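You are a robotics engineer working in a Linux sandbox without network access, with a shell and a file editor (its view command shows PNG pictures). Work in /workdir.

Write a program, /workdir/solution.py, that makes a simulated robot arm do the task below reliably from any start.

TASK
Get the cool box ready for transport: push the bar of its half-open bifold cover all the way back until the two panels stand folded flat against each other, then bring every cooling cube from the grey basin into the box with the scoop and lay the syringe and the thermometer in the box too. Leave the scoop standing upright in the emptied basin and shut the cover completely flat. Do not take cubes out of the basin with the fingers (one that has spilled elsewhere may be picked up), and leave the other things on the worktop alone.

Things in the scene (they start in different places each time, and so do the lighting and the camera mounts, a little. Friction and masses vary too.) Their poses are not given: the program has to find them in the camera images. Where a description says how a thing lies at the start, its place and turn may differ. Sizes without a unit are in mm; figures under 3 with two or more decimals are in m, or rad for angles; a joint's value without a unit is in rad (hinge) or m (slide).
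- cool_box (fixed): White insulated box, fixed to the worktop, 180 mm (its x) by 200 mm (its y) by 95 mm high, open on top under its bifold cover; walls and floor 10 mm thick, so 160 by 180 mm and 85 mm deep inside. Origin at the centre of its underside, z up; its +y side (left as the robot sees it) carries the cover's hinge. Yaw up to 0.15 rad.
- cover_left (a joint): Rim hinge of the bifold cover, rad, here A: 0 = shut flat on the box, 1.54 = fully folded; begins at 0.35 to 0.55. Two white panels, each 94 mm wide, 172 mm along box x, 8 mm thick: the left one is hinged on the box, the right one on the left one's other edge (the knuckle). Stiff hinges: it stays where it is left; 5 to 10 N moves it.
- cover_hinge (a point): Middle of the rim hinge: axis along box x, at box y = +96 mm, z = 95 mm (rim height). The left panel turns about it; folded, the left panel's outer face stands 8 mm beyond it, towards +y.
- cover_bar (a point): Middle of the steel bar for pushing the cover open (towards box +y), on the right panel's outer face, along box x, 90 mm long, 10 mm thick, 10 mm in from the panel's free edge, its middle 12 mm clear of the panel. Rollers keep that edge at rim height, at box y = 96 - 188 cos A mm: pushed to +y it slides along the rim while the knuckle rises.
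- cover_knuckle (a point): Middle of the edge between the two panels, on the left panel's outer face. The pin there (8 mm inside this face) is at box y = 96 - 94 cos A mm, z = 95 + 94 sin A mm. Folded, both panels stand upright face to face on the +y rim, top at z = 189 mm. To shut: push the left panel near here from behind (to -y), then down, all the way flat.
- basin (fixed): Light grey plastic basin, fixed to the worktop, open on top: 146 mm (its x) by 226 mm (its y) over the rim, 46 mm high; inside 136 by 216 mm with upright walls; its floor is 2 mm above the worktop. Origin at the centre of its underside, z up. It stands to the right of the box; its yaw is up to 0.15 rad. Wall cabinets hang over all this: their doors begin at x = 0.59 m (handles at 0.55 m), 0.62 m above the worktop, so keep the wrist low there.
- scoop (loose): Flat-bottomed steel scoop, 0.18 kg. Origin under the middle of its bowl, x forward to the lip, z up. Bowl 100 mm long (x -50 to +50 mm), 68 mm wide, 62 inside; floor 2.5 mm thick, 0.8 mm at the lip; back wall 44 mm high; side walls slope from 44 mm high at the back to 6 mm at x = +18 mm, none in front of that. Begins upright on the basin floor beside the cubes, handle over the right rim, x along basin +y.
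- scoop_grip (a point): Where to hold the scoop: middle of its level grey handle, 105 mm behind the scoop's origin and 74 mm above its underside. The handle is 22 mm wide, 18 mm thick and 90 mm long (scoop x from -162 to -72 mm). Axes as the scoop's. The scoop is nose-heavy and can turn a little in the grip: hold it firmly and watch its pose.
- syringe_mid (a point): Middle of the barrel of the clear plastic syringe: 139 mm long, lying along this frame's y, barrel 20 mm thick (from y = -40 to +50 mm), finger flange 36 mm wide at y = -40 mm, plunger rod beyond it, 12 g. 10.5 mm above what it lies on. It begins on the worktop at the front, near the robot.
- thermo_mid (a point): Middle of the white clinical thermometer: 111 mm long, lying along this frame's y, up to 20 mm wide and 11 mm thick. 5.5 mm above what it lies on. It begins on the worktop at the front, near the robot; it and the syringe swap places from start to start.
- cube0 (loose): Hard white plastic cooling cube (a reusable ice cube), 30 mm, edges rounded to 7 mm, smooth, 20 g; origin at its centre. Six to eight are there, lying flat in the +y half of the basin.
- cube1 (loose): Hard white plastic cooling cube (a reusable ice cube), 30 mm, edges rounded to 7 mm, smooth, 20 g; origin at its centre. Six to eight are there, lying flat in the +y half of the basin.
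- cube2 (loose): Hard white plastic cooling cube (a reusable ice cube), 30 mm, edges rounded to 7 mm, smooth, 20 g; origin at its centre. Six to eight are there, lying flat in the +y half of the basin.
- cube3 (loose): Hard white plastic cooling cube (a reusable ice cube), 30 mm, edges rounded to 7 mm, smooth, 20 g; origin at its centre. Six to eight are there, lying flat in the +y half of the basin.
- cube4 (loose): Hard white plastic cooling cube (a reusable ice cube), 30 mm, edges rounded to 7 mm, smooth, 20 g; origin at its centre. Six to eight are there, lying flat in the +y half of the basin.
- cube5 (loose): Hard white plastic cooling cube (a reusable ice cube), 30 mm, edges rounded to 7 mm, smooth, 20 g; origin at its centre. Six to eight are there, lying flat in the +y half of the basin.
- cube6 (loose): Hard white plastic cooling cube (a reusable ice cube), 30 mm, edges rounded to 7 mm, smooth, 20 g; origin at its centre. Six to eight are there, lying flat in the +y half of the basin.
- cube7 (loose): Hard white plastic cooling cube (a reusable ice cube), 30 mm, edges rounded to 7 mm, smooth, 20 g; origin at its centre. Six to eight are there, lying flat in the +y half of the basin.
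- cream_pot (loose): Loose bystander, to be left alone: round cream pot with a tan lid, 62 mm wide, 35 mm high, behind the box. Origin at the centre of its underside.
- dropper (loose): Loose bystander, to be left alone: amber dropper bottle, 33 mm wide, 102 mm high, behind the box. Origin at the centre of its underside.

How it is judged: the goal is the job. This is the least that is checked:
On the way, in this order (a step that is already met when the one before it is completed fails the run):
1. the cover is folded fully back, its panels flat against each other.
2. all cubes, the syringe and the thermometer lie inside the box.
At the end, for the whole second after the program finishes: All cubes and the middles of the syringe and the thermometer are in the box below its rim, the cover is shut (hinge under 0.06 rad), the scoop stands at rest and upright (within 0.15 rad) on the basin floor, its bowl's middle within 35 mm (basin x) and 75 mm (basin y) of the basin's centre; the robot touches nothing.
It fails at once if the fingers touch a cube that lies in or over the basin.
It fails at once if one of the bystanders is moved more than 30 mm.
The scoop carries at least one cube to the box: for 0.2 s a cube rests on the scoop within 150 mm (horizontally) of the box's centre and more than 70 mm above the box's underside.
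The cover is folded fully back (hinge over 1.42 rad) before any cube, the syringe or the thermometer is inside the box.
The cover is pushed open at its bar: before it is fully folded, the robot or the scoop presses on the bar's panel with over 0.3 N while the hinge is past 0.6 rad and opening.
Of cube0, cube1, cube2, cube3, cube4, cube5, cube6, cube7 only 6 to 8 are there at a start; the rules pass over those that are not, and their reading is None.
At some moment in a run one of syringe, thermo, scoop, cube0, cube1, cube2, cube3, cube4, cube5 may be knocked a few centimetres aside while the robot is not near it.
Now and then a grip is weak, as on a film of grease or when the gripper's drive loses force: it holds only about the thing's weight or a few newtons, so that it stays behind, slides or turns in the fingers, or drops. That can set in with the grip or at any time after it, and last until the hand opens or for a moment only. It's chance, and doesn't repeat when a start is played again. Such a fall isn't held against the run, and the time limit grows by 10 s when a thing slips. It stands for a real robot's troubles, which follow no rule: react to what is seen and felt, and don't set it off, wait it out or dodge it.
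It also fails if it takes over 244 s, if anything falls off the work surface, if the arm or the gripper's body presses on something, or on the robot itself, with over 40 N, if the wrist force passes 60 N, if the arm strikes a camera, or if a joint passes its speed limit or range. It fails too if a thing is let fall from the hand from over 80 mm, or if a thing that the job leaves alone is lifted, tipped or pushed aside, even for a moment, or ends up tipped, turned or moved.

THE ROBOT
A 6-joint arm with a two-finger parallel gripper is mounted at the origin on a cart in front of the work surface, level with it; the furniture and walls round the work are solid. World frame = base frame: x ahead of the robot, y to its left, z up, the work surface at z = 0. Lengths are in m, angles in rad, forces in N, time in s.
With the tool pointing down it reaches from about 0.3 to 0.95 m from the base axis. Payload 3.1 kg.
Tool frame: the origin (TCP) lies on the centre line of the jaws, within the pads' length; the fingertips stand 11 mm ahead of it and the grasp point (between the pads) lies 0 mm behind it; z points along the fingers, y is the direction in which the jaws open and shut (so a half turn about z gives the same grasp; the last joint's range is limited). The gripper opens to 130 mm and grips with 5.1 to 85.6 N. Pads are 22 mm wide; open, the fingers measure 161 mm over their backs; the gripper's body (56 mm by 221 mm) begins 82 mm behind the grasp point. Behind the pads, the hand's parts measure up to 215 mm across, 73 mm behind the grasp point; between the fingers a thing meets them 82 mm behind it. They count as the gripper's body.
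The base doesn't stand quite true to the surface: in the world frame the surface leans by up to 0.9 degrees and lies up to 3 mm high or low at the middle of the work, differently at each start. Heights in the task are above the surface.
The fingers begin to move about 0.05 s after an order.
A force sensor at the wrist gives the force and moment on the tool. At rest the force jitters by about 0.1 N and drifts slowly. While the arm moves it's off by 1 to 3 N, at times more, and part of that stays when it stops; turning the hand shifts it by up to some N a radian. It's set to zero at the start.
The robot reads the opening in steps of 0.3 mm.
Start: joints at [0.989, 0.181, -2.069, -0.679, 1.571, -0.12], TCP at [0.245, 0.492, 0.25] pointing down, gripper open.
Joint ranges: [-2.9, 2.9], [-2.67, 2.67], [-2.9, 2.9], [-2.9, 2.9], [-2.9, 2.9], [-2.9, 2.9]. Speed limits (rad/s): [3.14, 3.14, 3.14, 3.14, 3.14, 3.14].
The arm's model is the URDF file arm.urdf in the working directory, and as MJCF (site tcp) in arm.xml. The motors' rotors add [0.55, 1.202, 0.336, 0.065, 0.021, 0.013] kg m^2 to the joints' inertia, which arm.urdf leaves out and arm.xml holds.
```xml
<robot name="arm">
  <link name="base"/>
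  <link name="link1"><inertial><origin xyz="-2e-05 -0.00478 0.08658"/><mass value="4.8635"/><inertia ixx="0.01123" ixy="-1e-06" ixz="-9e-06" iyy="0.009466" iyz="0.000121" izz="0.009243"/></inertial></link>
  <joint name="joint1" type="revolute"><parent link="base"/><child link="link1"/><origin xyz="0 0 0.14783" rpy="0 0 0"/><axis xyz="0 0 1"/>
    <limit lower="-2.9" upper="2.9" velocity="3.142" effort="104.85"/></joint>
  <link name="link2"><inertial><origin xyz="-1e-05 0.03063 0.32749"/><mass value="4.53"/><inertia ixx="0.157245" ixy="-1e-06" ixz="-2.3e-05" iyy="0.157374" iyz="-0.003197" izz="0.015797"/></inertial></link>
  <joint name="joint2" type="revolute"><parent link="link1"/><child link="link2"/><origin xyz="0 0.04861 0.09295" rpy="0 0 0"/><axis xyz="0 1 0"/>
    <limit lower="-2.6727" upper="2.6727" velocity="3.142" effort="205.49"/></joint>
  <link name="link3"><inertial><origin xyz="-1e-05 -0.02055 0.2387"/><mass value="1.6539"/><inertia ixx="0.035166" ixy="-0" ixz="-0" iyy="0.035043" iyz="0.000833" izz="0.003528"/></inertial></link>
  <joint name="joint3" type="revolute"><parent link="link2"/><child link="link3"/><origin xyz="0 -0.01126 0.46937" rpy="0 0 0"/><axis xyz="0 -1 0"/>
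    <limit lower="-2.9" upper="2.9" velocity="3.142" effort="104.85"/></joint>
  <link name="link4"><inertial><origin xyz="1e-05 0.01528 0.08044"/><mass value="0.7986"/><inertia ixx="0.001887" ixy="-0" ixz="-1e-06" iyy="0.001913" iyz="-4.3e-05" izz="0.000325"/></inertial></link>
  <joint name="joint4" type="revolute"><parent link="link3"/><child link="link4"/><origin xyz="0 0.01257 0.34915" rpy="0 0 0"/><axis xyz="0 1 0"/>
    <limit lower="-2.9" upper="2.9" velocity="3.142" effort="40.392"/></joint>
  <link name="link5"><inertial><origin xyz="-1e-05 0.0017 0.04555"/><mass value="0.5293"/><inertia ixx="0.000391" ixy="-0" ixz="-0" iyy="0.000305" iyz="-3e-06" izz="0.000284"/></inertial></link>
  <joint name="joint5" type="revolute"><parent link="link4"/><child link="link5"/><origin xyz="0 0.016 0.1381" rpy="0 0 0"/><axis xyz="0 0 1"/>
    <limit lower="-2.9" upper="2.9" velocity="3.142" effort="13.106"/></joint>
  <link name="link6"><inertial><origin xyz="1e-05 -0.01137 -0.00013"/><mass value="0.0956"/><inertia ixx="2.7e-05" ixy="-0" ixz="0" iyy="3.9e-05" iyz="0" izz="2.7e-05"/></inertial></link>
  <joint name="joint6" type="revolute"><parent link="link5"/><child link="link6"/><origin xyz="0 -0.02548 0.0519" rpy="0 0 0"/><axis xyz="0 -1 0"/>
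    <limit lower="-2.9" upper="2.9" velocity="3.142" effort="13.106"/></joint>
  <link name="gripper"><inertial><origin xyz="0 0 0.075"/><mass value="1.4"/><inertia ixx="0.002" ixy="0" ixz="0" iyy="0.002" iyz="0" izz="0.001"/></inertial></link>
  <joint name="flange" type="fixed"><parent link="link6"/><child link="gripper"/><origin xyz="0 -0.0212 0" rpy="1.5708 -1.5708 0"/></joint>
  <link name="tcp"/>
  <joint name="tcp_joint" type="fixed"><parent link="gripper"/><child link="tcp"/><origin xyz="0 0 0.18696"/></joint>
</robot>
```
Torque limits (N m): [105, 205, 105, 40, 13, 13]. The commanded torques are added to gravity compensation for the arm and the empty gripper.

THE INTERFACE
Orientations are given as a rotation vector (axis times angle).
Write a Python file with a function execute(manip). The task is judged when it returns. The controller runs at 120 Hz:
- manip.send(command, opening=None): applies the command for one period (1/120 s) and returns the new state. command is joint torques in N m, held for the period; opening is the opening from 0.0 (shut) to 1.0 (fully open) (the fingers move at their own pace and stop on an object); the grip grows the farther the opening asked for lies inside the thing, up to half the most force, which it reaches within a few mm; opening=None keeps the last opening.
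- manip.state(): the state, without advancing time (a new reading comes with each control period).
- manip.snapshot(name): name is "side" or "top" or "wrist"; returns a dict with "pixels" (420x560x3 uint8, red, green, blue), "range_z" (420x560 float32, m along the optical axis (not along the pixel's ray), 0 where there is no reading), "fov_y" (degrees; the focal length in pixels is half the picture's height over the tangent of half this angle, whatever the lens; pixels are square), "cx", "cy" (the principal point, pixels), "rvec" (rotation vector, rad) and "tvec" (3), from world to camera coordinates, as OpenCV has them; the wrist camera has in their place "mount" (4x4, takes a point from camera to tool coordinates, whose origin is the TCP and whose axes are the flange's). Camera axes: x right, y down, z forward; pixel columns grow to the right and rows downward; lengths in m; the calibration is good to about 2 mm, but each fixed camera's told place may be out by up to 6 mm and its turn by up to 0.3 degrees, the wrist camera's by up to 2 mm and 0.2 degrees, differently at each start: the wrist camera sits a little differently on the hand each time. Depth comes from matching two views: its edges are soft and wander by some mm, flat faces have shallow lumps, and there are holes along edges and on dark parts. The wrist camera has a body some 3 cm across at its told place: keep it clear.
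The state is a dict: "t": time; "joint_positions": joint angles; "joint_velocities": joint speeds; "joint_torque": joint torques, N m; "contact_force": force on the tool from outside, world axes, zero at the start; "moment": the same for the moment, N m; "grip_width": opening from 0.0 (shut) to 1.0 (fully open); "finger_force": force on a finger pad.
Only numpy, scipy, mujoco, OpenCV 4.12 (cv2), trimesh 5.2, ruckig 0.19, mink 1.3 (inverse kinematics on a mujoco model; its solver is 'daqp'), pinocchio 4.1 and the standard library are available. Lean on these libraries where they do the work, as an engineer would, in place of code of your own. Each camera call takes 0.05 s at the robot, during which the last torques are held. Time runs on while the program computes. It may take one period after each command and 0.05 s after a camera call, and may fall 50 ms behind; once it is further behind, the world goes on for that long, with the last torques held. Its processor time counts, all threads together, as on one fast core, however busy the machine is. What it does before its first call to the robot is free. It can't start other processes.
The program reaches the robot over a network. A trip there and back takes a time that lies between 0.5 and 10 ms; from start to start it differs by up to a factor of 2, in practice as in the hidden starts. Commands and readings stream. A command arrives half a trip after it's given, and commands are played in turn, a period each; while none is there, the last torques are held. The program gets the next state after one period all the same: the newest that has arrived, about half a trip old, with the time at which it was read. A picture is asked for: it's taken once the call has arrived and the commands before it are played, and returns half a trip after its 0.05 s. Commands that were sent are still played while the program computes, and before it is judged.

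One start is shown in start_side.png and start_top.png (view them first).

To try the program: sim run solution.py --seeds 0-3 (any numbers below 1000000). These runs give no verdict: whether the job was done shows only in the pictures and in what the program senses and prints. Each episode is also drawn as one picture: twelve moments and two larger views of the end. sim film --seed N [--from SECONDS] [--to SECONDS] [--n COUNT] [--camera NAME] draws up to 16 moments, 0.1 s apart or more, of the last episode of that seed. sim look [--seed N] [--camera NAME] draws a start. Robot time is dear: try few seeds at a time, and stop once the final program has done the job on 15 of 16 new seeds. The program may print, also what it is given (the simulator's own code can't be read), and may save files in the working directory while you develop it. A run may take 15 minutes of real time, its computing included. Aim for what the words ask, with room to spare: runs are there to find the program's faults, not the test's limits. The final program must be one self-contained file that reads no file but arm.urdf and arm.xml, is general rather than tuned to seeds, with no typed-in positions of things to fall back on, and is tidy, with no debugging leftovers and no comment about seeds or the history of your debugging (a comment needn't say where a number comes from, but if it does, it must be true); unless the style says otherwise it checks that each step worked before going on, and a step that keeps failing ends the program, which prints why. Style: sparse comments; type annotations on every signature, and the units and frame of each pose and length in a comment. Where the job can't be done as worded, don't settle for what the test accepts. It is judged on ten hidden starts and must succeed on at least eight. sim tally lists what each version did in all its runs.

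```bash
cd /workdir; ls -la; cat arm.xml; sim --help; nproc; python -V
```

View /workdir/start_side.png

View /workdir/start_top.png

```text
total 652
drwxr-xr-x  3 agent agent   4096 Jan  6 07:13 .
drwxr-xr-x 23 root  root    4096 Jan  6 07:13 ..
-rw-r--r--  1 agent agent   3044 Jan  1  1970 arm.urdf
-rw-r--r--  1 agent agent   2080 Jan  1  1970 arm.xml
drwxr-xr-x  2 agent agent   4096 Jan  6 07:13 pics
-rw-r--r--  1 agent agent 416681 Jan  1  1970 start_side.png
-rw-r--r--  1 agent agent 225708 Jan  1  1970 start_top.png
<mujoco model="arm">
  <compiler angle="radian" eulerseq="XYZ"/>
  <worldbody>
    <body name="link1" pos="0 0 0.14783" euler="0 0 0">
      <joint name="joint1" axis="0 0 1" range="-2.9 2.9" armature="0.55"/>
      <inertial pos="-2e-05 -0.00478 0.08658" mass="4.8635" fullinertia="0.01123 0.009466 0.009243 -1e-06 -9e-06 0.000121"/>
      <body name="link2" pos="0 0.04861 0.09295" euler="0 0 0">
        <joint name="joint2" axis="0 1 0" range="-2.6727 2.6727" armature="1.2"/>
        <inertial pos="-1e-05 0.03063 0.32749" mass="4.53" fullinertia="0.157245 0.157374 0.015797 -1e-06 -2.3e-05 -0.003197"/>
        <body name="link3" pos="0 -0.01126 0.46937" euler="0 0 0">
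          <joint name="joint3" axis="0 -1 0" range="-2.9 2.9" armature="0.336"/>
          <inertial pos="-1e-05 -0.02055 0.2387" mass="1.6539" fullinertia="0.035166 0.035043 0.003528 -0 -0 0.000833"/>
          <body name="link4" pos="0 0.01257 0.34915" euler="0 0 0">
            <joint name="joint4" axis="0 1 0" range="-2.9 2.9" armature="0.0649"/>
            <inertial pos="1e-05 0.01528 0.08044" mass="0.7986" fullinertia="0.001887 0.001913 0.000325 -0 -1e-06 -4.3e-05"/>
            <body name="link5" pos="0 0.016 0.1381" euler="0 0 0">
              <joint name="joint5" axis="0 0 1" range="-2.9 2.9" armature="0.021"/>
              <inertial pos="-1e-05 0.0017 0.04555" mass="0.5293" fullinertia="0.000391 0.000305 0.000284 -0 -0 -3e-06"/>
              <body name="link6" pos="0 -0.02548 0.0519" euler="0 0 0">
                <joint name="joint6" axis="0 -1 0" range="-2.9 2.9" armature="0.0128"/>
                <inertial pos="1e-05 -0.01137 -0.00013" mass="0.0956" fullinertia="2.7e-05 3.9e-05 2.7e-05 -0 0 0"/>
                <body name="gripper" pos="0 -0.0212 0" euler="1.5708 -1.5708 0">
                  <inertial pos="0 0 0.075" mass="1.4" diaginertia="0.002 0.002 0.001"/>
                  <site name="tcp" pos="0 0 0.18696"/>
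                </body>
              </body>
            </body>
          </body>
        </body>
      </body>
    </body>
  </worldbody>
</mujoco>usage: sim [-h] {run,look,film,tally} ...

positional arguments:
  {run,look,film,tally}

options:
  -h, --help            show this help message and exit
4
Python 3.13.15
```

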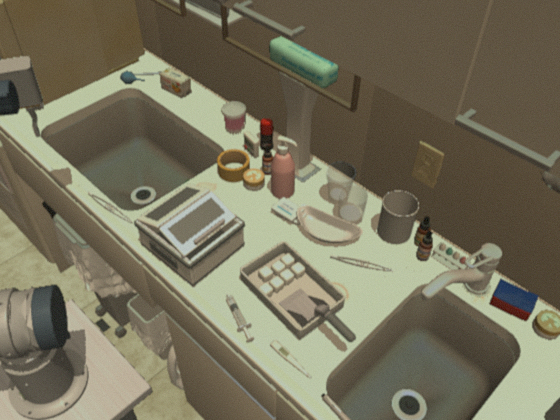

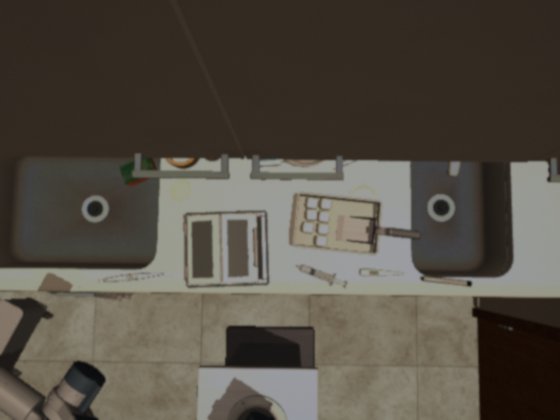

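```bash
cd /workdir; for c in run look film tally; do sim $c --help; done; ls pics; sim tally
```

```text
usage: sim run [-h] [--seeds SEEDS] [--film] program

positional arguments:
  program

options:
  -h, --help     show this help message and exit
  --seeds SEEDS
  --film
usage: sim look [-h] [--seed SEED] [--camera CAMERA]

options:
  -h, --help       show this help message and exit
  --seed SEED
  --camera CAMERA
usage: sim film [-h] [--seed SEED] [--from START] [--to STOP] [--n N]
                [--camera CAMERA]

options:
  -h, --help       show this help message and exit
  --seed SEED
  --from START
  --to STOP
  --n N
  --camera CAMERA
usage: sim tally [-h] [program]

positional arguments:
  program

options:
  -h, --help  show this help message and exit
no runs yet
```

```bash
mkdir -p /workdir/dev /workdir/data; cd /workdir; cat > dev/p0.py <<'E'
import numpy as np, mujoco, pickle, time, os
def execute(manip):
    m=mujoco.MjModel.from_xml_path('arm.xml'); d=mujoco.MjData(m); m.opt.gravity[:]=0
    s=manip.state(); print(s, os.getcwd())
    snaps={n:manip.snapshot(n) for n in ('side','top','wrist')}
    for n,v in snaps.items(): print(n,{k:x for k,x in v.items() if k not in('pixels','range_z')})
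    q0=np.array(s['joint_positions']); log=[]
    M=np.zeros((6,6))
    s=manip.state()
    amp=np.array([.15,-.12,.2,.3,.3,.6]); w=np.array([2.1,1.7,2.6,2.3,3.0,1.9])
    for k in range(120*8):
        t=k/120
        qd=q0+amp*(1-np.cos(w*t))/2; vd=amp*w*np.sin(w*t)/2; ad=amp*w*w*np.cos(w*t)/2
        q=np.array(s['joint_positions']); v=np.array(s['joint_velocities'])
        d.qpos[:]=q; d.qvel[:]=vd; mujoco.mj_forward(m,d)
        d.qacc[:]=ad+400*(qd-q)+30*(vd-v); mujoco.mj_inverse(m,d)
        tau=d.qfrc_inverse.copy()
        s=manip.send(tau,0.2 if 2<t<5 else 1.0)
        log.append(dict(s,tau=tau,qd=qd,vd=vd,k=k))
    pickle.dump((snaps,log),open('data/p0.pkl','wb'))
E
time sim run dev/p0.py --seeds 0; ls pics data
```

```text
seed 0: ran (9.46 s)
  peaks (forces smoothed over 0.04 s; joint_speed as a share of its limit): {'wrist_N': 10.45, 'joint_speed': 0.18}
  printed:
    {'t': 0.0, 'joint_positions': array([ 0.99034706,  0.18491474, -2.07351937, -0.6768174 ,  1.57328699,
           -0.12015658]), 'joint_velocities': array([ 1.33550233e-03, -7.73171939e-04, -2.69496798e-03, -1.12023871e-03,
           -2.22135610e-03, -8.59227443e-05]), 'joint_torque': array([-6.55581035e-02, -2.20325028e+01,  1.45678445e+01, -4.35742792e+00,
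           -5.10140592e-03,  2.82762933e-03]), 'contact_force': array([0., 0., 0.]), 'moment': array([-5.10163017e-05, -7.17815664e-04,  4.34214160e-04]), 'finger_force': 0.0, 'grip_width': 0.9992636907501151} /workdir
    side {'fov_y': 40.921150989905065, 'cx': 274.4275764403203, 'cy': 214.91027711103905, 'rvec': array([ 2.2113993 , -0.97629439,  0.35634448]), 'tvec': array([-0.46607894,  0.35848517,  1.18361734])}
    top {'fov_y': 42.79378742949448, 'cx': 289.3457002765121, 'cy': 206.96117484749956, 'rvec': array([ 2.15116089, -2.14640346,  0.13775001]), 'tvec': array([-0.07881238,  0.60849317,  1.3756511 ])}
    wrist {'fov_y': 65.37104248605374, 'cx': 275.5725007760781, 'cy': 206.35372395587117, 'mount': array([[ 1.14992089e-03, -9.72480270e-01, -2.32982406e-01,
             6.87707837e-02],
           [ 9.99999261e-01,  1.02644368e-03,  6.51224330e-04,
            -9.57508114e-03],
           [-3.94159493e-04, -2.32982983e-01,  9.72480732e-01,
            -1.68889016e-01],
           [ 0.00000000e+00,  0.00000000e+00,  0.00000000e+00,
             1.00000000e+00]])}
seed 0 drawn, picture: /workdir/pics/film_1_0.png
1 run
data:
p0.pkl

pics:
film_1_0.png

real	0m18.107s
user	0m0.026s
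sys	0m0.007s
```

```bash
cd /workdir; python -c "import matplotlib; print(matplotlib.__version__)"; cat > dev/a0.py <<'E'
import pickle,numpy as np,mujoco,cv2
np.set_printoptions(precision=4,suppress=True,linewidth=160)
sn,log=pickle.load(open('data/p0.pkl','rb'))
g=lambda k:np.array([l[k] for l in log])
t=g('t');q=g('joint_positions');v=g('joint_velocities');tau=g('tau');qd=g('qd')
print(t[:10]*120, np.diff(t).max())
print('err',np.abs(q-qd).max(0), (q-qd).std(0))
m=mujoco.MjModel.from_xml_path('arm.xml'); d=mujoco.MjData(m); m.opt.gravity[:]=0
from scipy.signal import savgol_filter as sg
a=sg(v,21,3,deriv=1,delta=1/120,axis=0); vs=sg(v,21,3,axis=0)
print('vnoise',(v-vs).std(0),'qnoise',(q-sg(q,21,3,axis=0)).std(0))
r=[]
for i in range(len(t)):
    d.qpos[:]=q[i];d.qvel[:]=vs[i];d.qacc[:]=a[i];mujoco.mj_inverse(m,d);r.append(d.qfrc_inverse.copy())
r=np.array(r); res=sg(np.roll(tau,2,0),21,3,axis=0)-r
for j in range(6):
    k=np.abs(vs[:,j])>.02
    A=np.c_[np.sign(vs[k,j]),vs[k,j],np.ones(k.sum()),r[k,j]]
    x=np.linalg.lstsq(A,res[k,j],rcond=None)[0]; print(j,x,(res[k,j]-A@x).std())
print(g('grip_width')[235:340:4],g('finger_force')[235:340:8]); print(g('contact_force')[::40])
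d.qpos[:]=q[0];mujoco.mj_forward(m,d);print(d.site_xpos,d.site_xmat.reshape(3,3))
ims=[]
for n,s in sn.items():
    z=s['range_z'];lo,hi=np.percentile(z[z>0],[2,98]); c=cv2.applyColorMap(np.clip((z-lo)/(hi-lo)*255,0,255).astype('u1'),cv2.COLORMAP_TURBO);c[z==0]=0
    ims.append(np.vstack([s['pixels'][...,::-1],c]))
cv2.imwrite('pics/a.png',np.hstack(ims))
E
python dev/a0.py
```

View /workdir/pics/a.png

View /workdir/pics/film_1_0.png

```text
[20.004 21.    21.996 23.004 24.    24.996 26.004 27.    27.996 29.004] 0.00840000000000174
err [0.0064 0.006  0.0209 0.053  0.0402 0.0933] [0.003  0.0039 0.0127 0.0327 0.0253 0.0723]
vnoise [0.0028 0.0017 0.0024 0.0039 0.0049 0.0029] qnoise [0.     0.     0.     0.0001 0.0001 0.0001]
0 [1.8996 1.967  0.0055 0.1155] 0.143424534132098
1 [ 5.2044  1.4736 -0.0093  0.0855] 0.10848262350231166
2 [ 3.6273  1.9589 -0.0043  0.0102] 0.1039955321458197
3 [ 1.1975  0.7259 -0.0041 -0.057 ] 0.02609052364493512
4 [ 0.2808  0.7562 -0.0001 -0.1015] 0.01963384587745949
5 [ 0.2888  0.5772  0.0002 -0.3357] 0.002347544012999155
[0.9993 0.9993 0.9993 0.9971 0.9625 0.9063 0.8414 0.77   0.6943 0.6186 0.5429 0.4672 0.3915 0.3136 0.2574 0.2271 0.2141 0.2076 0.2033 0.2012 0.2012 0.2012
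 0.2012 0.2012 0.199  0.199  0.199 ] [0. 0. 0. 0. 0. 0. 0. 0. 0. 0. 0. 0. 0. 0.]
[[ 0.1281  0.1301  0.4317]
 [ 0.2035  0.556   1.9175]
 [-1.6592 -0.6094  1.2783]
 [ 0.8113  0.1871  0.6792]
 [ 0.4072  1.2234  1.32  ]
 [ 0.2416  0.6733  1.2494]
 [ 0.076   0.0365  0.3299]
 [ 0.2859 -0.4184  0.415 ]
 [ 1.0305  0.6039  0.6829]
 [-0.3325  0.0998  0.6858]
 [ 1.1637  0.7303  0.8361]
 [ 1.2891  0.2344  1.8125]
 [ 0.1536 -1.8577  1.0872]
 [ 0.1855  0.3886 -0.2884]
 [ 0.1732 -0.3144 -0.4169]
 [-0.5981 -2.3071 -1.4538]
 [-0.7703 -1.1489  2.0427]
 [ 1.5236 -1.1894  1.6723]
 [-0.3426 -0.4993  3.1101]
 [-1.7673 -0.0892  0.5905]
 [ 1.4357 -1.1069  1.7746]
 [-0.1583  1.858   2.8107]
 [-0.8166  0.4029  0.6985]
 [ 0.1768  1.9195  0.4359]]
[[0.2425 0.491  0.2449]] [[ 0.4442  0.8959 -0.008 ]
 [ 0.8959 -0.4443 -0.0076]
 [-0.0104 -0.0038 -0.9999]]
Traceback (most recent call last):
  File "<string>", line 1, in <module>
    import matplotlib; print(matplotlib.__version__)
    ^^^^^^^^^^^^^^^^^
ModuleNotFoundError: No module named 'matplotlib'
```

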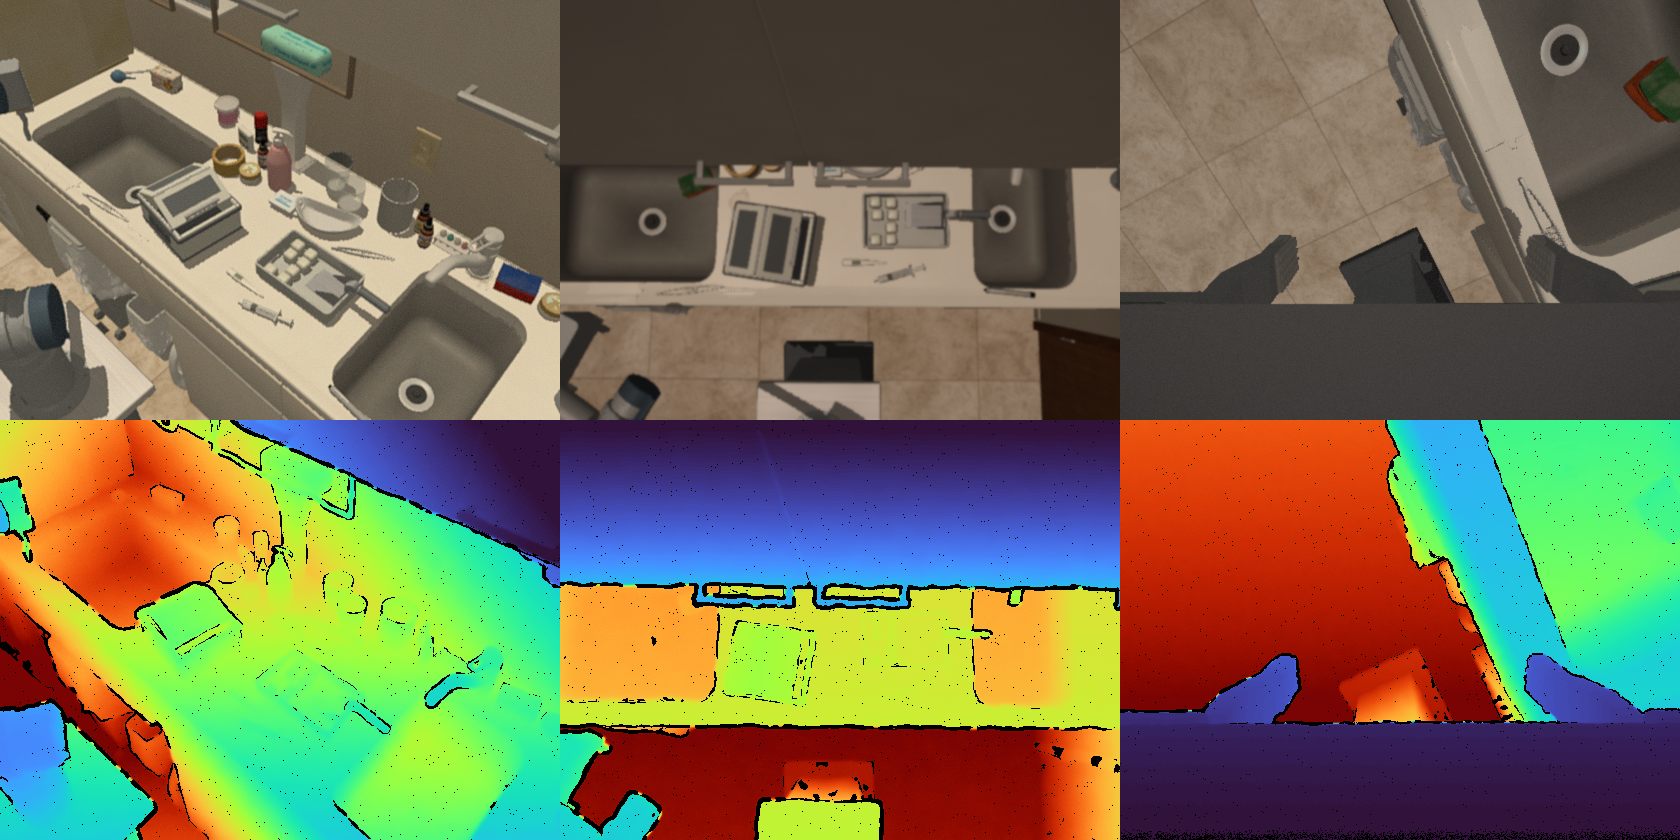

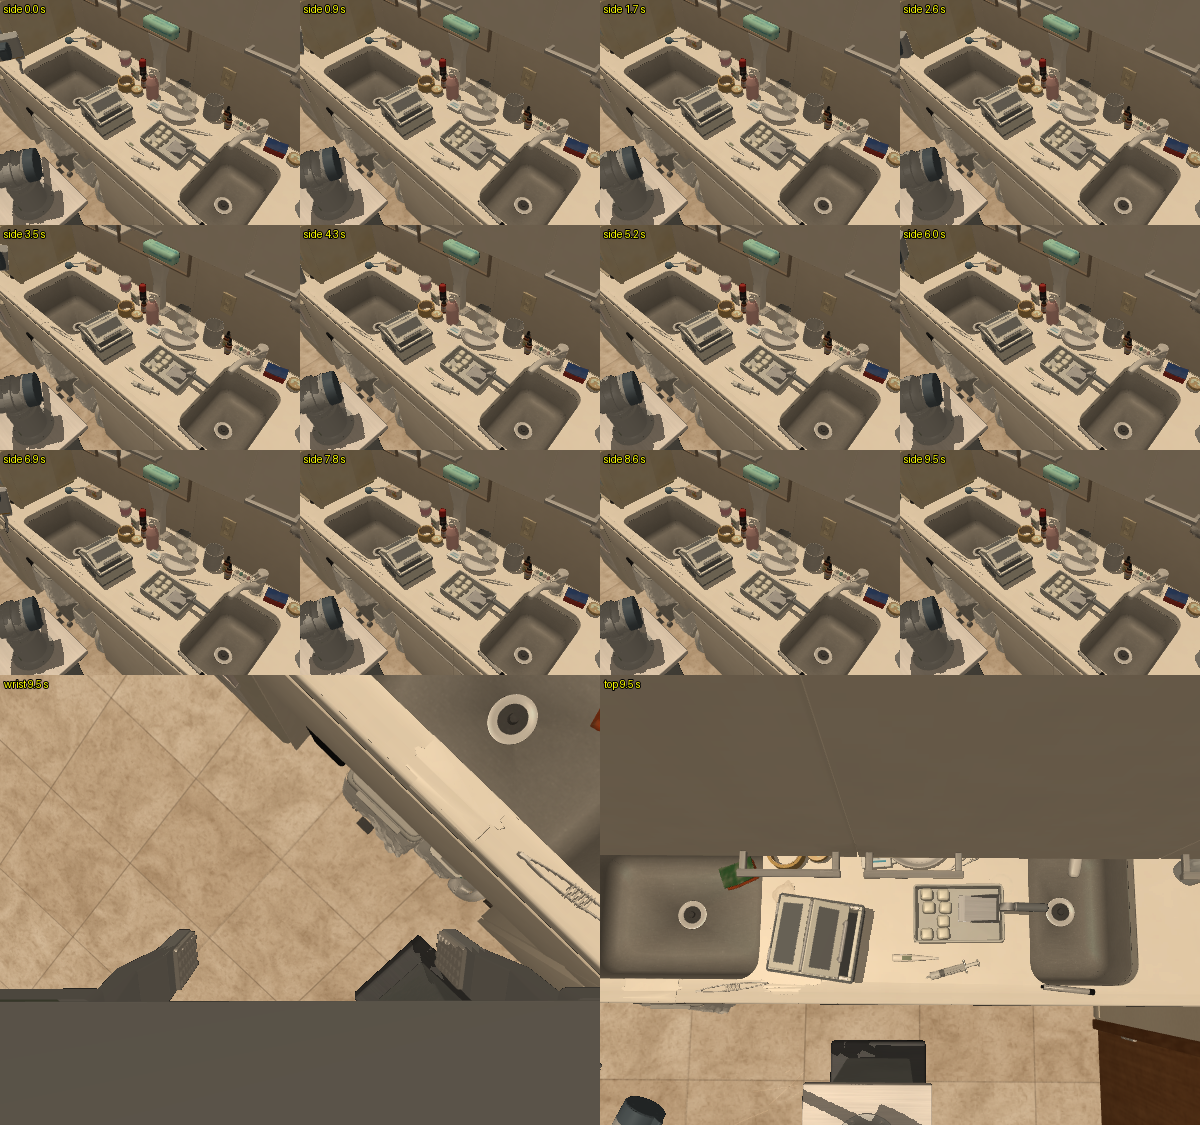

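```bash
cd /workdir; cat > dev/a1.py <<'E'
import pickle,numpy as np,mujoco,cv2
from scipy.spatial.transform import Rotation as R
np.set_printoptions(precision=4,suppress=True,linewidth=160)
sn,log=pickle.load(open('data/p0.pkl','rb'))
g=lambda k:np.array([l[k] for l in log])
t=g('t');q=g('joint_positions');v=g('joint_velocities');tau=g('tau');jt=g('joint_torque')
m=mujoco.MjModel.from_xml_path('arm.xml'); d=mujoco.MjData(m)
G=[]
for x in q:
    d.qpos[:]=x;mujoco.mj_forward(m,d);G.append(d.qfrc_bias.copy())
r=jt-np.array(G)
for lag in range(5): print(lag,(np.diff(r,axis=0)-np.roll(np.diff(tau,axis=0),lag,0))[10:].std(0))
print(np.c_[r[:12,1],tau[:12,1],v[:12,1]])
print(np.c_[r[400:412,1],tau[400:412,1],v[400:412,1]])
M=np.zeros((6,6))
for i in range(6): mujoco.mj_mulM(m,d,M[i],np.eye(6)[i])
print(M)
def cloud(s):
    z=s['range_z'];f=210/np.tan(np.radians(s['fov_y'])/2);v,u=np.mgrid[:420,:560]
    p=np.stack([(u-s['cx'])/f*z,(v-s['cy'])/f*z,z],-1)
    Rm=R.from_rotvec(s['rvec']).as_matrix(); print('cam',-Rm.T@s['tvec'])
    return ((p-s['tvec'])@Rm)[z>0],s['pixels'][z>0]
ims=[]
for n in('top','side'):
    P,C=cloud(sn[n]);k=(P[:,2]<.3)&(P[:,2]>-.05)&(P[:,0]>.2)&(P[:,0]<.9)&(abs(P[:,1])<.6);P=P[k];o=np.argsort(P[:,2]);P=P[o]
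    im=np.zeros((700,1200,3),'u1');c=cv2.applyColorMap(np.clip((P[:,2]+.01)/.16*255,0,255).astype('u1')[:,None],cv2.COLORMAP_TURBO)[:,0]
    for p,cc in zip(P,c): cv2.circle(im,(int((.6-p[1])*1000),int((.9-p[0])*1000)),2,cc.tolist(),-1)
    for x in range(0,1200,100): cv2.line(im,(x,0),(x,700),(255,255,255));cv2.line(im,(0,x),(1200,x),(255,255,255))
    ims.append(im)
cv2.imwrite('pics/a.png',np.vstack(ims))
E
python dev/a1.py
```

View /workdir/pics/a.png

```text
0 [0.1822 0.1463 0.1044 0.0322 0.024  0.01  ]
1 [0.2394 0.375  0.1986 0.0611 0.0296 0.0101]
2 [0.2307 0.2843 0.1588 0.0465 0.0284 0.0102]
3 [0.2246 0.3318 0.1911 0.0564 0.0275 0.0103]
4 [0.2199 0.3177 0.1744 0.0517 0.028  0.0104]
[[-0.7716 -0.5903 -0.0025]
 [-0.9427 -0.7644  0.0022]
 [-1.5765 -1.4083 -0.0012]
 [-1.3841 -1.2051  0.0019]
 [-1.8522 -1.6852 -0.0033]
 [-1.5981 -1.412   0.0008]
 [-2.2227 -2.0423  0.0014]
 [-2.696  -2.5056 -0.0023]
 [-2.7788 -2.5945 -0.    ]
 [-3.3681 -3.1914  0.0007]
 [-3.7175 -3.5484  0.0016]
 [-4.3897 -4.206   0.001 ]]
[[5.0884 5.3345 0.0585]
 [4.8846 4.9944 0.0573]
 [4.8341 5.0135 0.0539]
 [4.9746 5.26   0.0547]
 [4.9127 5.0101 0.0522]
 [5.0333 5.1647 0.0496]
 [5.0818 5.2789 0.0506]
 [4.9569 5.0645 0.0448]
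 [5.1522 5.4431 0.046 ]
 [5.1191 5.2719 0.0454]
 [5.064  5.1736 0.0449]
 [4.9865 5.1266 0.0417]]
[[ 1.6254 -0.1788 -0.0489  0.0097  0.0999 -0.001 ]
 [-0.1788  3.2177 -0.6417  0.2428 -0.0124  0.0001]
 [-0.0489 -0.6417  1.2314 -0.2619  0.0096 -0.0001]
 [ 0.0097  0.2428 -0.2619  0.1668 -0.0039  0.0001]
 [ 0.0999 -0.0124  0.0096 -0.0039  0.0442  0.    ]
 [-0.001   0.0001 -0.0001  0.0001  0.      0.0138]]
cam [ 0.4188 -0.0868  1.4443]
cam [-0.0674 -0.7346  1.0966]
```

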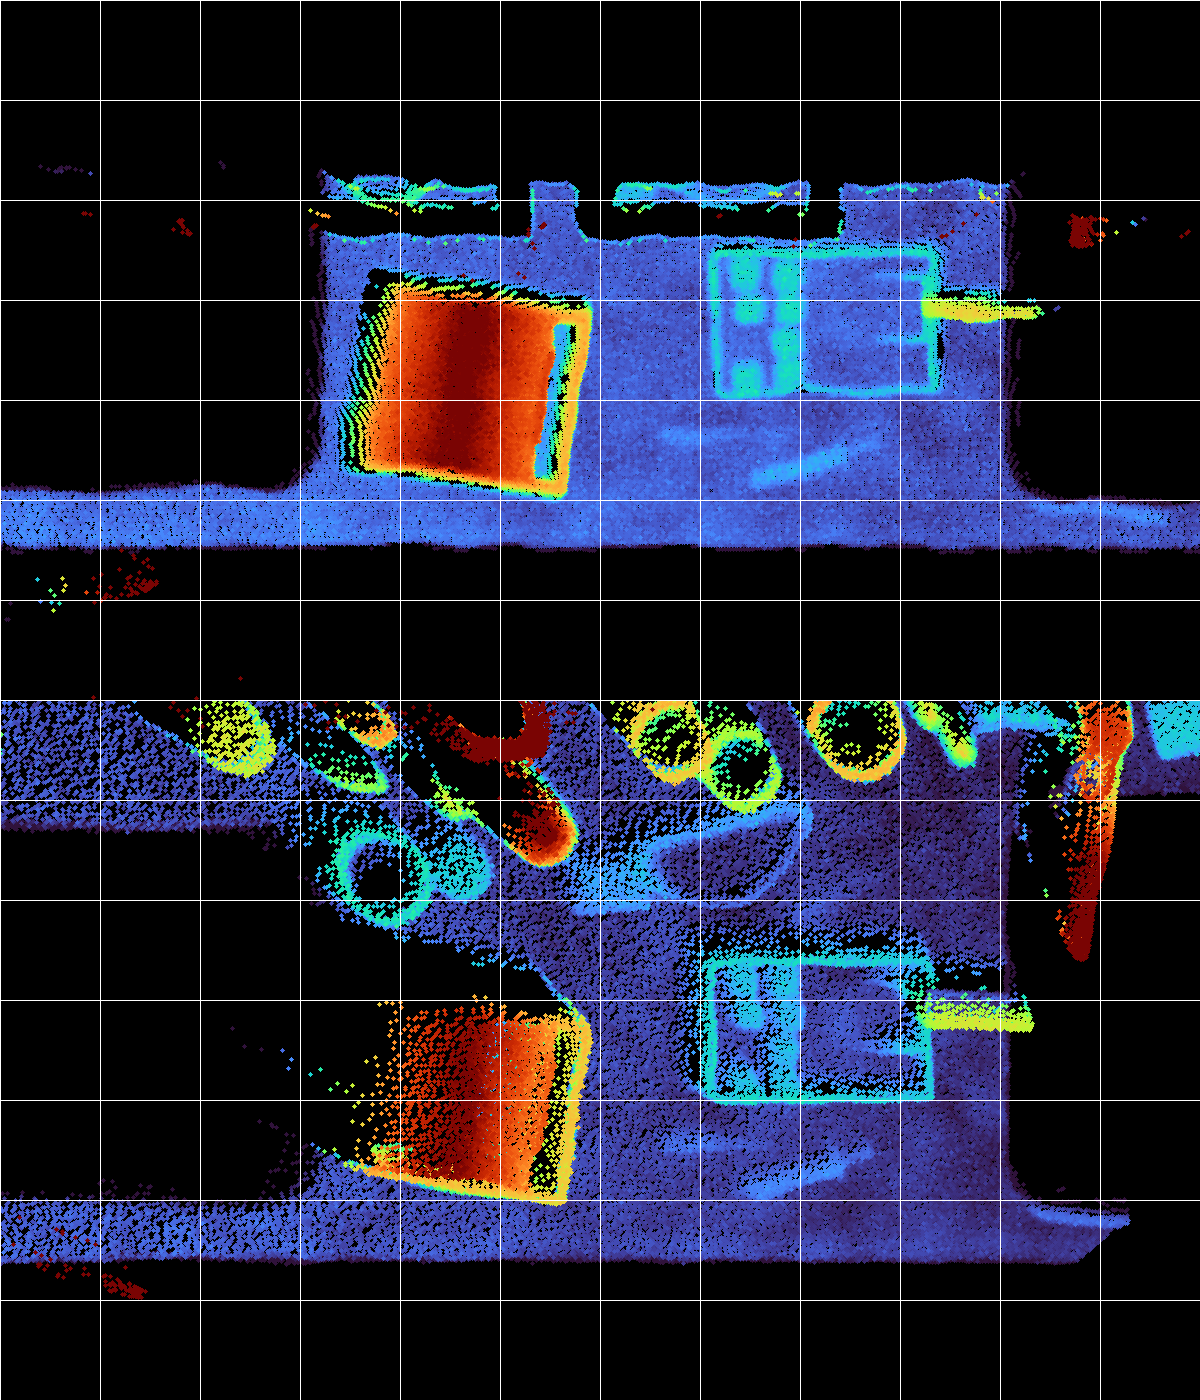

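```bash
cd /workdir; cat > dev/part1_arm.py <<'E'
"""Pack the cool box: fold its cover back, scoop the cubes in, add syringe and thermometer, shut it.

Lengths are in m, angles in rad, forces in N, times in s. A pose is a 4x4 matrix; poses and points
are in the world frame unless a comment names another.
"""
from __future__ import annotations

from dataclasses import dataclass
from typing import Any, Callable

import cv2
import mujoco
import numpy as np
from scipy import ndimage, optimize
from scipy.spatial import cKDTree
from scipy.spatial.transform import Rotation

Array = np.ndarray
Guard = Callable[[], bool]

DT = 1 / 120
MAX_OPENING = 0.130  # m between the pads
FINGERTIP = 0.011  # m ahead of the TCP, tool z
UP = np.array([0.0, 0.0, 1.0])


class Failure(Exception):
    """A step that kept failing; ends the program."""


def pose(xyz: Any = (0, 0, 0), yaw: float = 0.0, pitch: float = 0.0, roll: float = 0.0) -> Array:
    """Shift by xyz (m), then turn about z, the new y and the new x (rad)."""
    out = np.eye(4)
    out[:3, :3] = Rotation.from_euler("ZYX", [yaw, pitch, roll]).as_matrix()
    out[:3, 3] = xyz
    return out


def tool_down(xyz: Any, yaw: float, lean: float = 0.0) -> Array:
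    """Tool pose at xyz (m), tool x heading along yaw, the fingers leaning towards it by lean (rad)."""
    return pose(xyz, yaw, -lean, np.pi)


def shifted(frame: Array, offset: Any) -> Array:
    """The pose moved by offset (m, in the frame the pose is given in)."""
    out = frame.copy()
    out[:3, 3] += offset
    return out


def inverse(frame: Array) -> Array:
    return np.linalg.inv(frame)


def apply(frame: Array, points: Any) -> Array:
    """Points (m) given in the frame, expressed in the frame's parent."""
    return np.asarray(points, float) @ frame[:3, :3].T + frame[:3, 3]


def heading(frame: Array) -> float:
    return float(np.arctan2(frame[1, 0], frame[0, 0]))


def wrap(angle: float, period: float = 2 * np.pi) -> float:
    return (angle + period / 2) % period - period / 2


def turn_between(start: Array, end: Array) -> Array:
    """Rotation vector (rad, world axes) that takes the start's orientation to the end's."""
    return cv2.Rodrigues(end[:3, :3] @ start[:3, :3].T)[0].ravel()


def between(start: Array, end: Array, share: float) -> Array:
    out = shifted(start, share * (end[:3, 3] - start[:3, 3]))
    out[:3, :3] = cv2.Rodrigues(share * turn_between(start, end))[0] @ start[:3, :3]
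    return out


def ease(share: float) -> float:
    """Progress along a move with smooth ramps over its first and last third."""
    ramp = 1 / 3
    edge = min(share, 1 - share)
    done = (edge - ramp / np.pi * np.sin(np.pi * edge / ramp)) / 2 if edge < ramp else edge - ramp / 2
    done /= 1 - ramp
    return done if share <= 0.5 else 1 - done


@dataclass
class View:
    """One picture with depth."""
    pixels: Array
    points: Array  # m, world frame, per pixel; NaN where there is no reading
    camera: Array  # pose of the camera
    focal: float  # pixels
    centre: Array  # pixels

    def cloud(self, frame: Array, step: int = 1) -> Array:
        """The valid points, m, in the given frame."""
        points = self.points[::step, ::step].reshape(-1, 3)
        return apply(inverse(frame), points[np.isfinite(points[:, 0])])

    def project(self, points: Array) -> Array:
        """Pixel column, row and depth (m) of world points."""
        local = apply(inverse(self.camera), points)
        return np.concatenate([local[..., :2] / local[..., 2:] * self.focal + self.centre, local[..., 2:]], -1)


def make_view(shot: dict, tool: Array) -> View:
    if "mount" in shot:
        camera = tool @ shot["mount"]
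    else:
        to_camera = pose(shot["tvec"])
        to_camera[:3, :3] = Rotation.from_rotvec(shot["rvec"]).as_matrix()
        camera = inverse(to_camera)
    depth = np.where(shot["range_z"] > 0, shot["range_z"], np.nan)
    rows, cols = np.indices(depth.shape)
    focal = depth.shape[0] / 2 / np.tan(np.radians(shot["fov_y"]) / 2)
    local = np.stack([(cols - shot["cx"]) / focal * depth, (rows - shot["cy"]) / focal * depth, depth], -1)
    return View(shot["pixels"], apply(camera, local), camera, focal, np.array([shot["cx"], shot["cy"]]))


class Arm:
    """Computed-torque tracking of tool poses, with friction feed-forward and an integral term."""

    BANDWIDTH = np.array([30.0, 30.0, 30.0, 34.0, 42.0, 55.0])  # rad/s
    DAMPING = np.array([42.0, 42.0, 42.0, 44.0, 44.0, 30.0])  # 1/s
    INTEGRAL_RATE = 7.0  # 1/s
    INTEGRAL_LIMIT = np.array([14.0, 20.0, 16.0, 7.0, 6.0, 2.0])  # N m
    COULOMB = np.array([1.7, 4.4, 3.1, 1.0, 0.25, 0.25])  # N m
    VISCOUS = np.array([1.9, 1.6, 1.9, 0.7, 0.7, 0.55])  # N m s/rad
    JOINT_LIMIT = np.array([2.85, 2.62, 2.85, 2.85, 2.85, 2.85])  # rad

    def __init__(self, manip: Any) -> None:
        self.manip = manip
        self.model = mujoco.MjModel.from_xml_path("arm.xml")
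        self.model.opt.gravity[:] = 0
        self.model.opt.disableflags |= mujoco.mjtDisableBit.mjDSBL_CONSTRAINT
        self.data = mujoco.MjData(self.model)
        self.state = manip.state()
        self.q_ref = np.array(self.state["joint_positions"])
        self.v_ref = np.zeros(6)
        self.integral = np.zeros(6)
        self.target = self.kinematics(self.q_ref)  # commanded tool pose
        self.opening = 1.0
        self.force = np.zeros(3)  # N, world axes, smoothed
        self.moment = np.zeros(3)  # N m, world axes, smoothed
        self.watch: Callable[[], None] | None = None  # called every period; may raise

    @property
    def time(self) -> float:
        return self.state["t"]

    @property
    def tool(self) -> Array:
        """Measured tool pose."""
        return self.kinematics(self.state["joint_positions"])

    @property
    def width(self) -> float:
        """Measured gap between the pads, m."""
        return self.state["grip_width"] * MAX_OPENING

    def kinematics(self, q: Array) -> Array:
        self.data.qpos[:] = q
        mujoco.mj_kinematics(self.model, self.data)
        out = np.eye(4)
        out[:3, :3] = self.data.site_xmat[0].reshape(3, 3)
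        out[:3, 3] = self.data.site_xpos[0]
        return out

    def solve(self, goal: Array, q: Array, steps: int = 2) -> Array:
        """Joint angles for a tool pose, by Newton steps from q."""
        jacobian = np.zeros((6, 6))
        for _ in range(steps):
            now = self.kinematics(q)
            mujoco.mj_comPos(self.model, self.data)
            mujoco.mj_jacSite(self.model, self.data, jacobian[:3], jacobian[3:], 0)
            error = np.concatenate([goal[:3, 3] - now[:3, 3], turn_between(now, goal)])
            step = np.linalg.solve(jacobian.T @ jacobian + 1e-6 * np.eye(6), jacobian.T @ error)
            q = q + step / max(1.0, np.abs(step).max() / 0.3)
        return q

    def dynamics(self, acceleration: Array) -> Array:
        self.data.qpos[:], self.data.qvel[:], self.data.qacc[:] = self.q_ref, self.v_ref, acceleration
        mujoco.mj_inverse(self.model, self.data)
        return self.data.qfrc_inverse.copy()

    def step_joints(self, q_next: Array) -> None:
        """Track q_next for one period."""
        v_next = (q_next - self.q_ref) / DT
        if np.any(np.abs(q_next) > self.JOINT_LIMIT) or np.abs(v_next).max() > 2.7:
            raise Failure("a move would pass a joint's range or speed limit")
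        error = self.q_ref - self.state["joint_positions"]
        speed_error = self.v_ref - self.state["joint_velocities"]
        feed = np.clip((v_next - self.v_ref) / DT, -15, 15)
        torque = self.dynamics(feed + self.DAMPING * speed_error)
        inertia = np.zeros((6, 6))
        for row, unit in zip(inertia, np.eye(6)):
            mujoco.mj_mulM(self.model, self.data, row, unit)
        spring = self.BANDWIDTH * (inertia @ (self.BANDWIDTH * error))
        self.integral = np.clip(self.integral + self.INTEGRAL_RATE * DT * spring,
                                -self.INTEGRAL_LIMIT, self.INTEGRAL_LIMIT)
        friction = self.COULOMB * np.tanh(v_next / 0.01) + self.VISCOUS * v_next
        self.q_ref, self.v_ref = q_next, v_next
        self.send(torque + spring + self.integral + friction)

    def send(self, torque: Array) -> None:
        self.state = self.manip.send(torque, self.opening)
        self.force += 0.3 * (self.state["contact_force"] - self.force)
        self.moment += 0.3 * (self.state["moment"] - self.moment)
        if self.watch:
            self.watch()

    def step(self, goal: Array) -> None:
        self.target = goal
        self.step_joints(self.solve(goal, self.q_ref))

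    def hold(self, seconds: float) -> None:
        for _ in range(round(seconds / DT)):
            self.step_joints(self.q_ref)

    def follow(self, path: Callable[[float], Array], seconds: float, guard: Guard | None = None) -> bool:
        """Run path(0..1) -> tool pose. Returns False if the guard stopped the move."""
        count = max(2, round(seconds / DT))
        for index in range(1, count + 1):
            self.step(path(ease(index / count)))
            if guard and guard():
                self.step(self.target)
                return False
        return True

    def move(self, goal: Array, speed: float = 0.3, spin: float = 1.2, guard: Guard | None = None,
             pivot: Array = np.eye(4)) -> bool:
        """Straight move of the pivot (a pose in the tool frame) at a mean speed (m/s) and spin (rad/s)."""
        start, end, back = self.target @ pivot, goal @ pivot, inverse(pivot)
        distance = np.linalg.norm(end[:3, 3] - start[:3, 3])
        angle = np.linalg.norm(turn_between(start, end))
        seconds = max(distance / speed, angle / spin, 1.9 * np.sqrt(distance), 0.9 * np.sqrt(angle), 0.1)
        return self.follow(lambda share: between(start, end, share) @ back, seconds, guard)

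    def travel(self, goal: Array) -> None:
        """Straight move through free space that turns the hand the way the last joint allows."""
        start = self.target
        near = np.arctan2(start[1, 3], start[0, 3]), np.arctan2(goal[1, 3], goal[0, 3])
        turn = wrap(heading(goal) - near[1]) - wrap(heading(start) - near[0]) + near[1] - near[0]
        end = goal @ pose()
        end[:3, :3] = pose(yaw=-turn)[:3, :3] @ goal[:3, :3]
        distance = np.linalg.norm(goal[:3, 3] - start[:3, 3])
        angle = abs(turn) + np.linalg.norm(turn_between(start, end))

        def path(share: float) -> Array:
            out = between(start, end, share)
            out[:3, :3] = cv2.Rodrigues(share * turn * UP)[0] @ out[:3, :3]
            return out

        self.follow(path, max(distance / 0.35, angle / 1.25, 1.9 * np.sqrt(distance), 0.9 * np.sqrt(angle), 0.1))

    def set_width(self, width: float) -> None:
        """Order a gap between the pads, m, without waiting for it."""
        self.opening = float(np.clip(width / MAX_OPENING, 0, 1))

    def wait_for_fingers(self) -> None:
        self.hold(0.2)
        for _ in range(15):
            before = self.width
            self.hold(0.1)
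            if abs(self.width - before) < 0.0005:
                return

    def pushed(self, direction: Array, limit: float) -> Guard:
        """Guard that fires once the force along direction (world) has grown by limit (N)."""
        rest = self.force.copy()
        return lambda: (self.force - rest) @ direction > limit

    def look(self, *cameras: str) -> list[View]:
        """Settle, leave a steady torque on the joints for the computing to come, and take pictures."""
        self.hold(0.2)
        self.send(self.integral)
        shots = [self.manip.snapshot(name) for name in cameras]
        self.state = self.manip.state()
        return [make_view(shot, self.tool) for shot in shots]
E
cat > dev/armsim.py <<'E'
import numpy as np, mujoco,sys
sys.path.insert(0,'dev')
from part1_arm import *
class Fake:
    def __init__(s,trip,fs):
        s.m=mujoco.MjModel.from_xml_path('arm.xml');s.m.opt.gravity[:]=0;s.m.opt.timestep=DT/8
        s.m.dof_frictionloss[:]=np.array([1.9,5.2,3.6,1.2,.28,.29])*fs;s.m.dof_damping[:]=np.array([2,1.5,2,.73,.76,.58])*fs
        s.m.dof_solimp[:,:2]=[.99,.999]; s.m.dof_solref[:,0]=.004
        s.d=mujoco.MjData(s.m);s.d.qpos[:]=[0.989,0.181,-2.069,-0.679,1.571,-0.12];s.n=int(round(trip/(DT/8)));s.buf=[np.zeros(6)]*s.n
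    def state(s): return dict(t=s.d.time,joint_positions=s.d.qpos.copy(),joint_velocities=s.d.qvel+np.random.randn(6)*.002,contact_force=np.zeros(3),moment=np.zeros(3),grip_width=1)
    def send(s,tau,o):
        for i in range(8):
            s.buf.append(tau);s.d.qfrc_applied[:]=s.buf.pop(0);mujoco.mj_step(s.m,s.d)
        return s.state()
np.set_printoptions(precision=2,suppress=True)
for trip in(.002,.008,.0125,.017):
  for fs in(.6,1,1.4):
    a=Arm(Fake(trip,fs));L=[]
    a.watch=lambda:L.append(np.r_[(a.tool[:3,3]-a.target[:3,3])*1e3,np.linalg.norm(turn_between(a.tool,a.target))*1e3])
    out=[]
    for f in(lambda:a.travel(tool_down((.55,-.3,.2),1.57)),lambda:a.move(tool_down((.55,-.3,.08),1.57,.3),.1),lambda:a.move(tool_down((.55,-.2,.08),1.57,.3),.05)):
        L.clear();f();e=np.array(L);a.hold(.3);out.append(np.array([np.abs(e[:,:3]).max(),e[:,3].max(),np.abs(L[-1][:3]).max()]))
    print(trip,fs,*out)
E
python dev/armsim.py
```

```text
0.002 0.6 [0.56 3.22 0.11] [0.41 2.89 0.11] [0.4  2.05 0.33]
0.002 1 [0.36 2.03 0.18] [0.58 2.76 0.08] [0.76 4.49 0.32]
0.002 1.4 [1.06 6.38 0.13] [0.86 5.78 0.27] [ 1.71 12.02  0.31]
0.008 0.6 [0.58 3.53 0.09] [0.39 3.44 0.13] [0.43 2.65 0.34]
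0.008 1 [0.44 2.23 0.2 ] [0.63 3.13 0.11] [0.82 4.64 0.31]
0.008 1.4 [1.09 6.58 0.16] [0.85 5.86 0.24] [ 1.79 12.28  0.33]
0.0125 0.6 [ 0.69 30.92  0.09] [0.46 4.15 0.14] [0.46 2.52 0.35]
0.0125 1 [0.48 2.44 0.18] [0.83 3.39 0.06] [0.96 4.34 0.36]
0.0125 1.4 [1.15 6.82 0.16] [0.92 6.04 0.2 ] [ 1.84 12.43  0.26]
0.017 0.6 [   3.28 3116.14    1.3 ] [   2.13 3056.48    0.86] [   1.83 3122.35    1.04]
0.017 1 [0.57 2.69 0.17] [0.8  4.08 0.2 ] [0.96 5.23 0.38]
0.017 1.4 [1.24 7.13 0.16] [1.06 6.1  0.25] [ 1.88 12.7   0.32]
```

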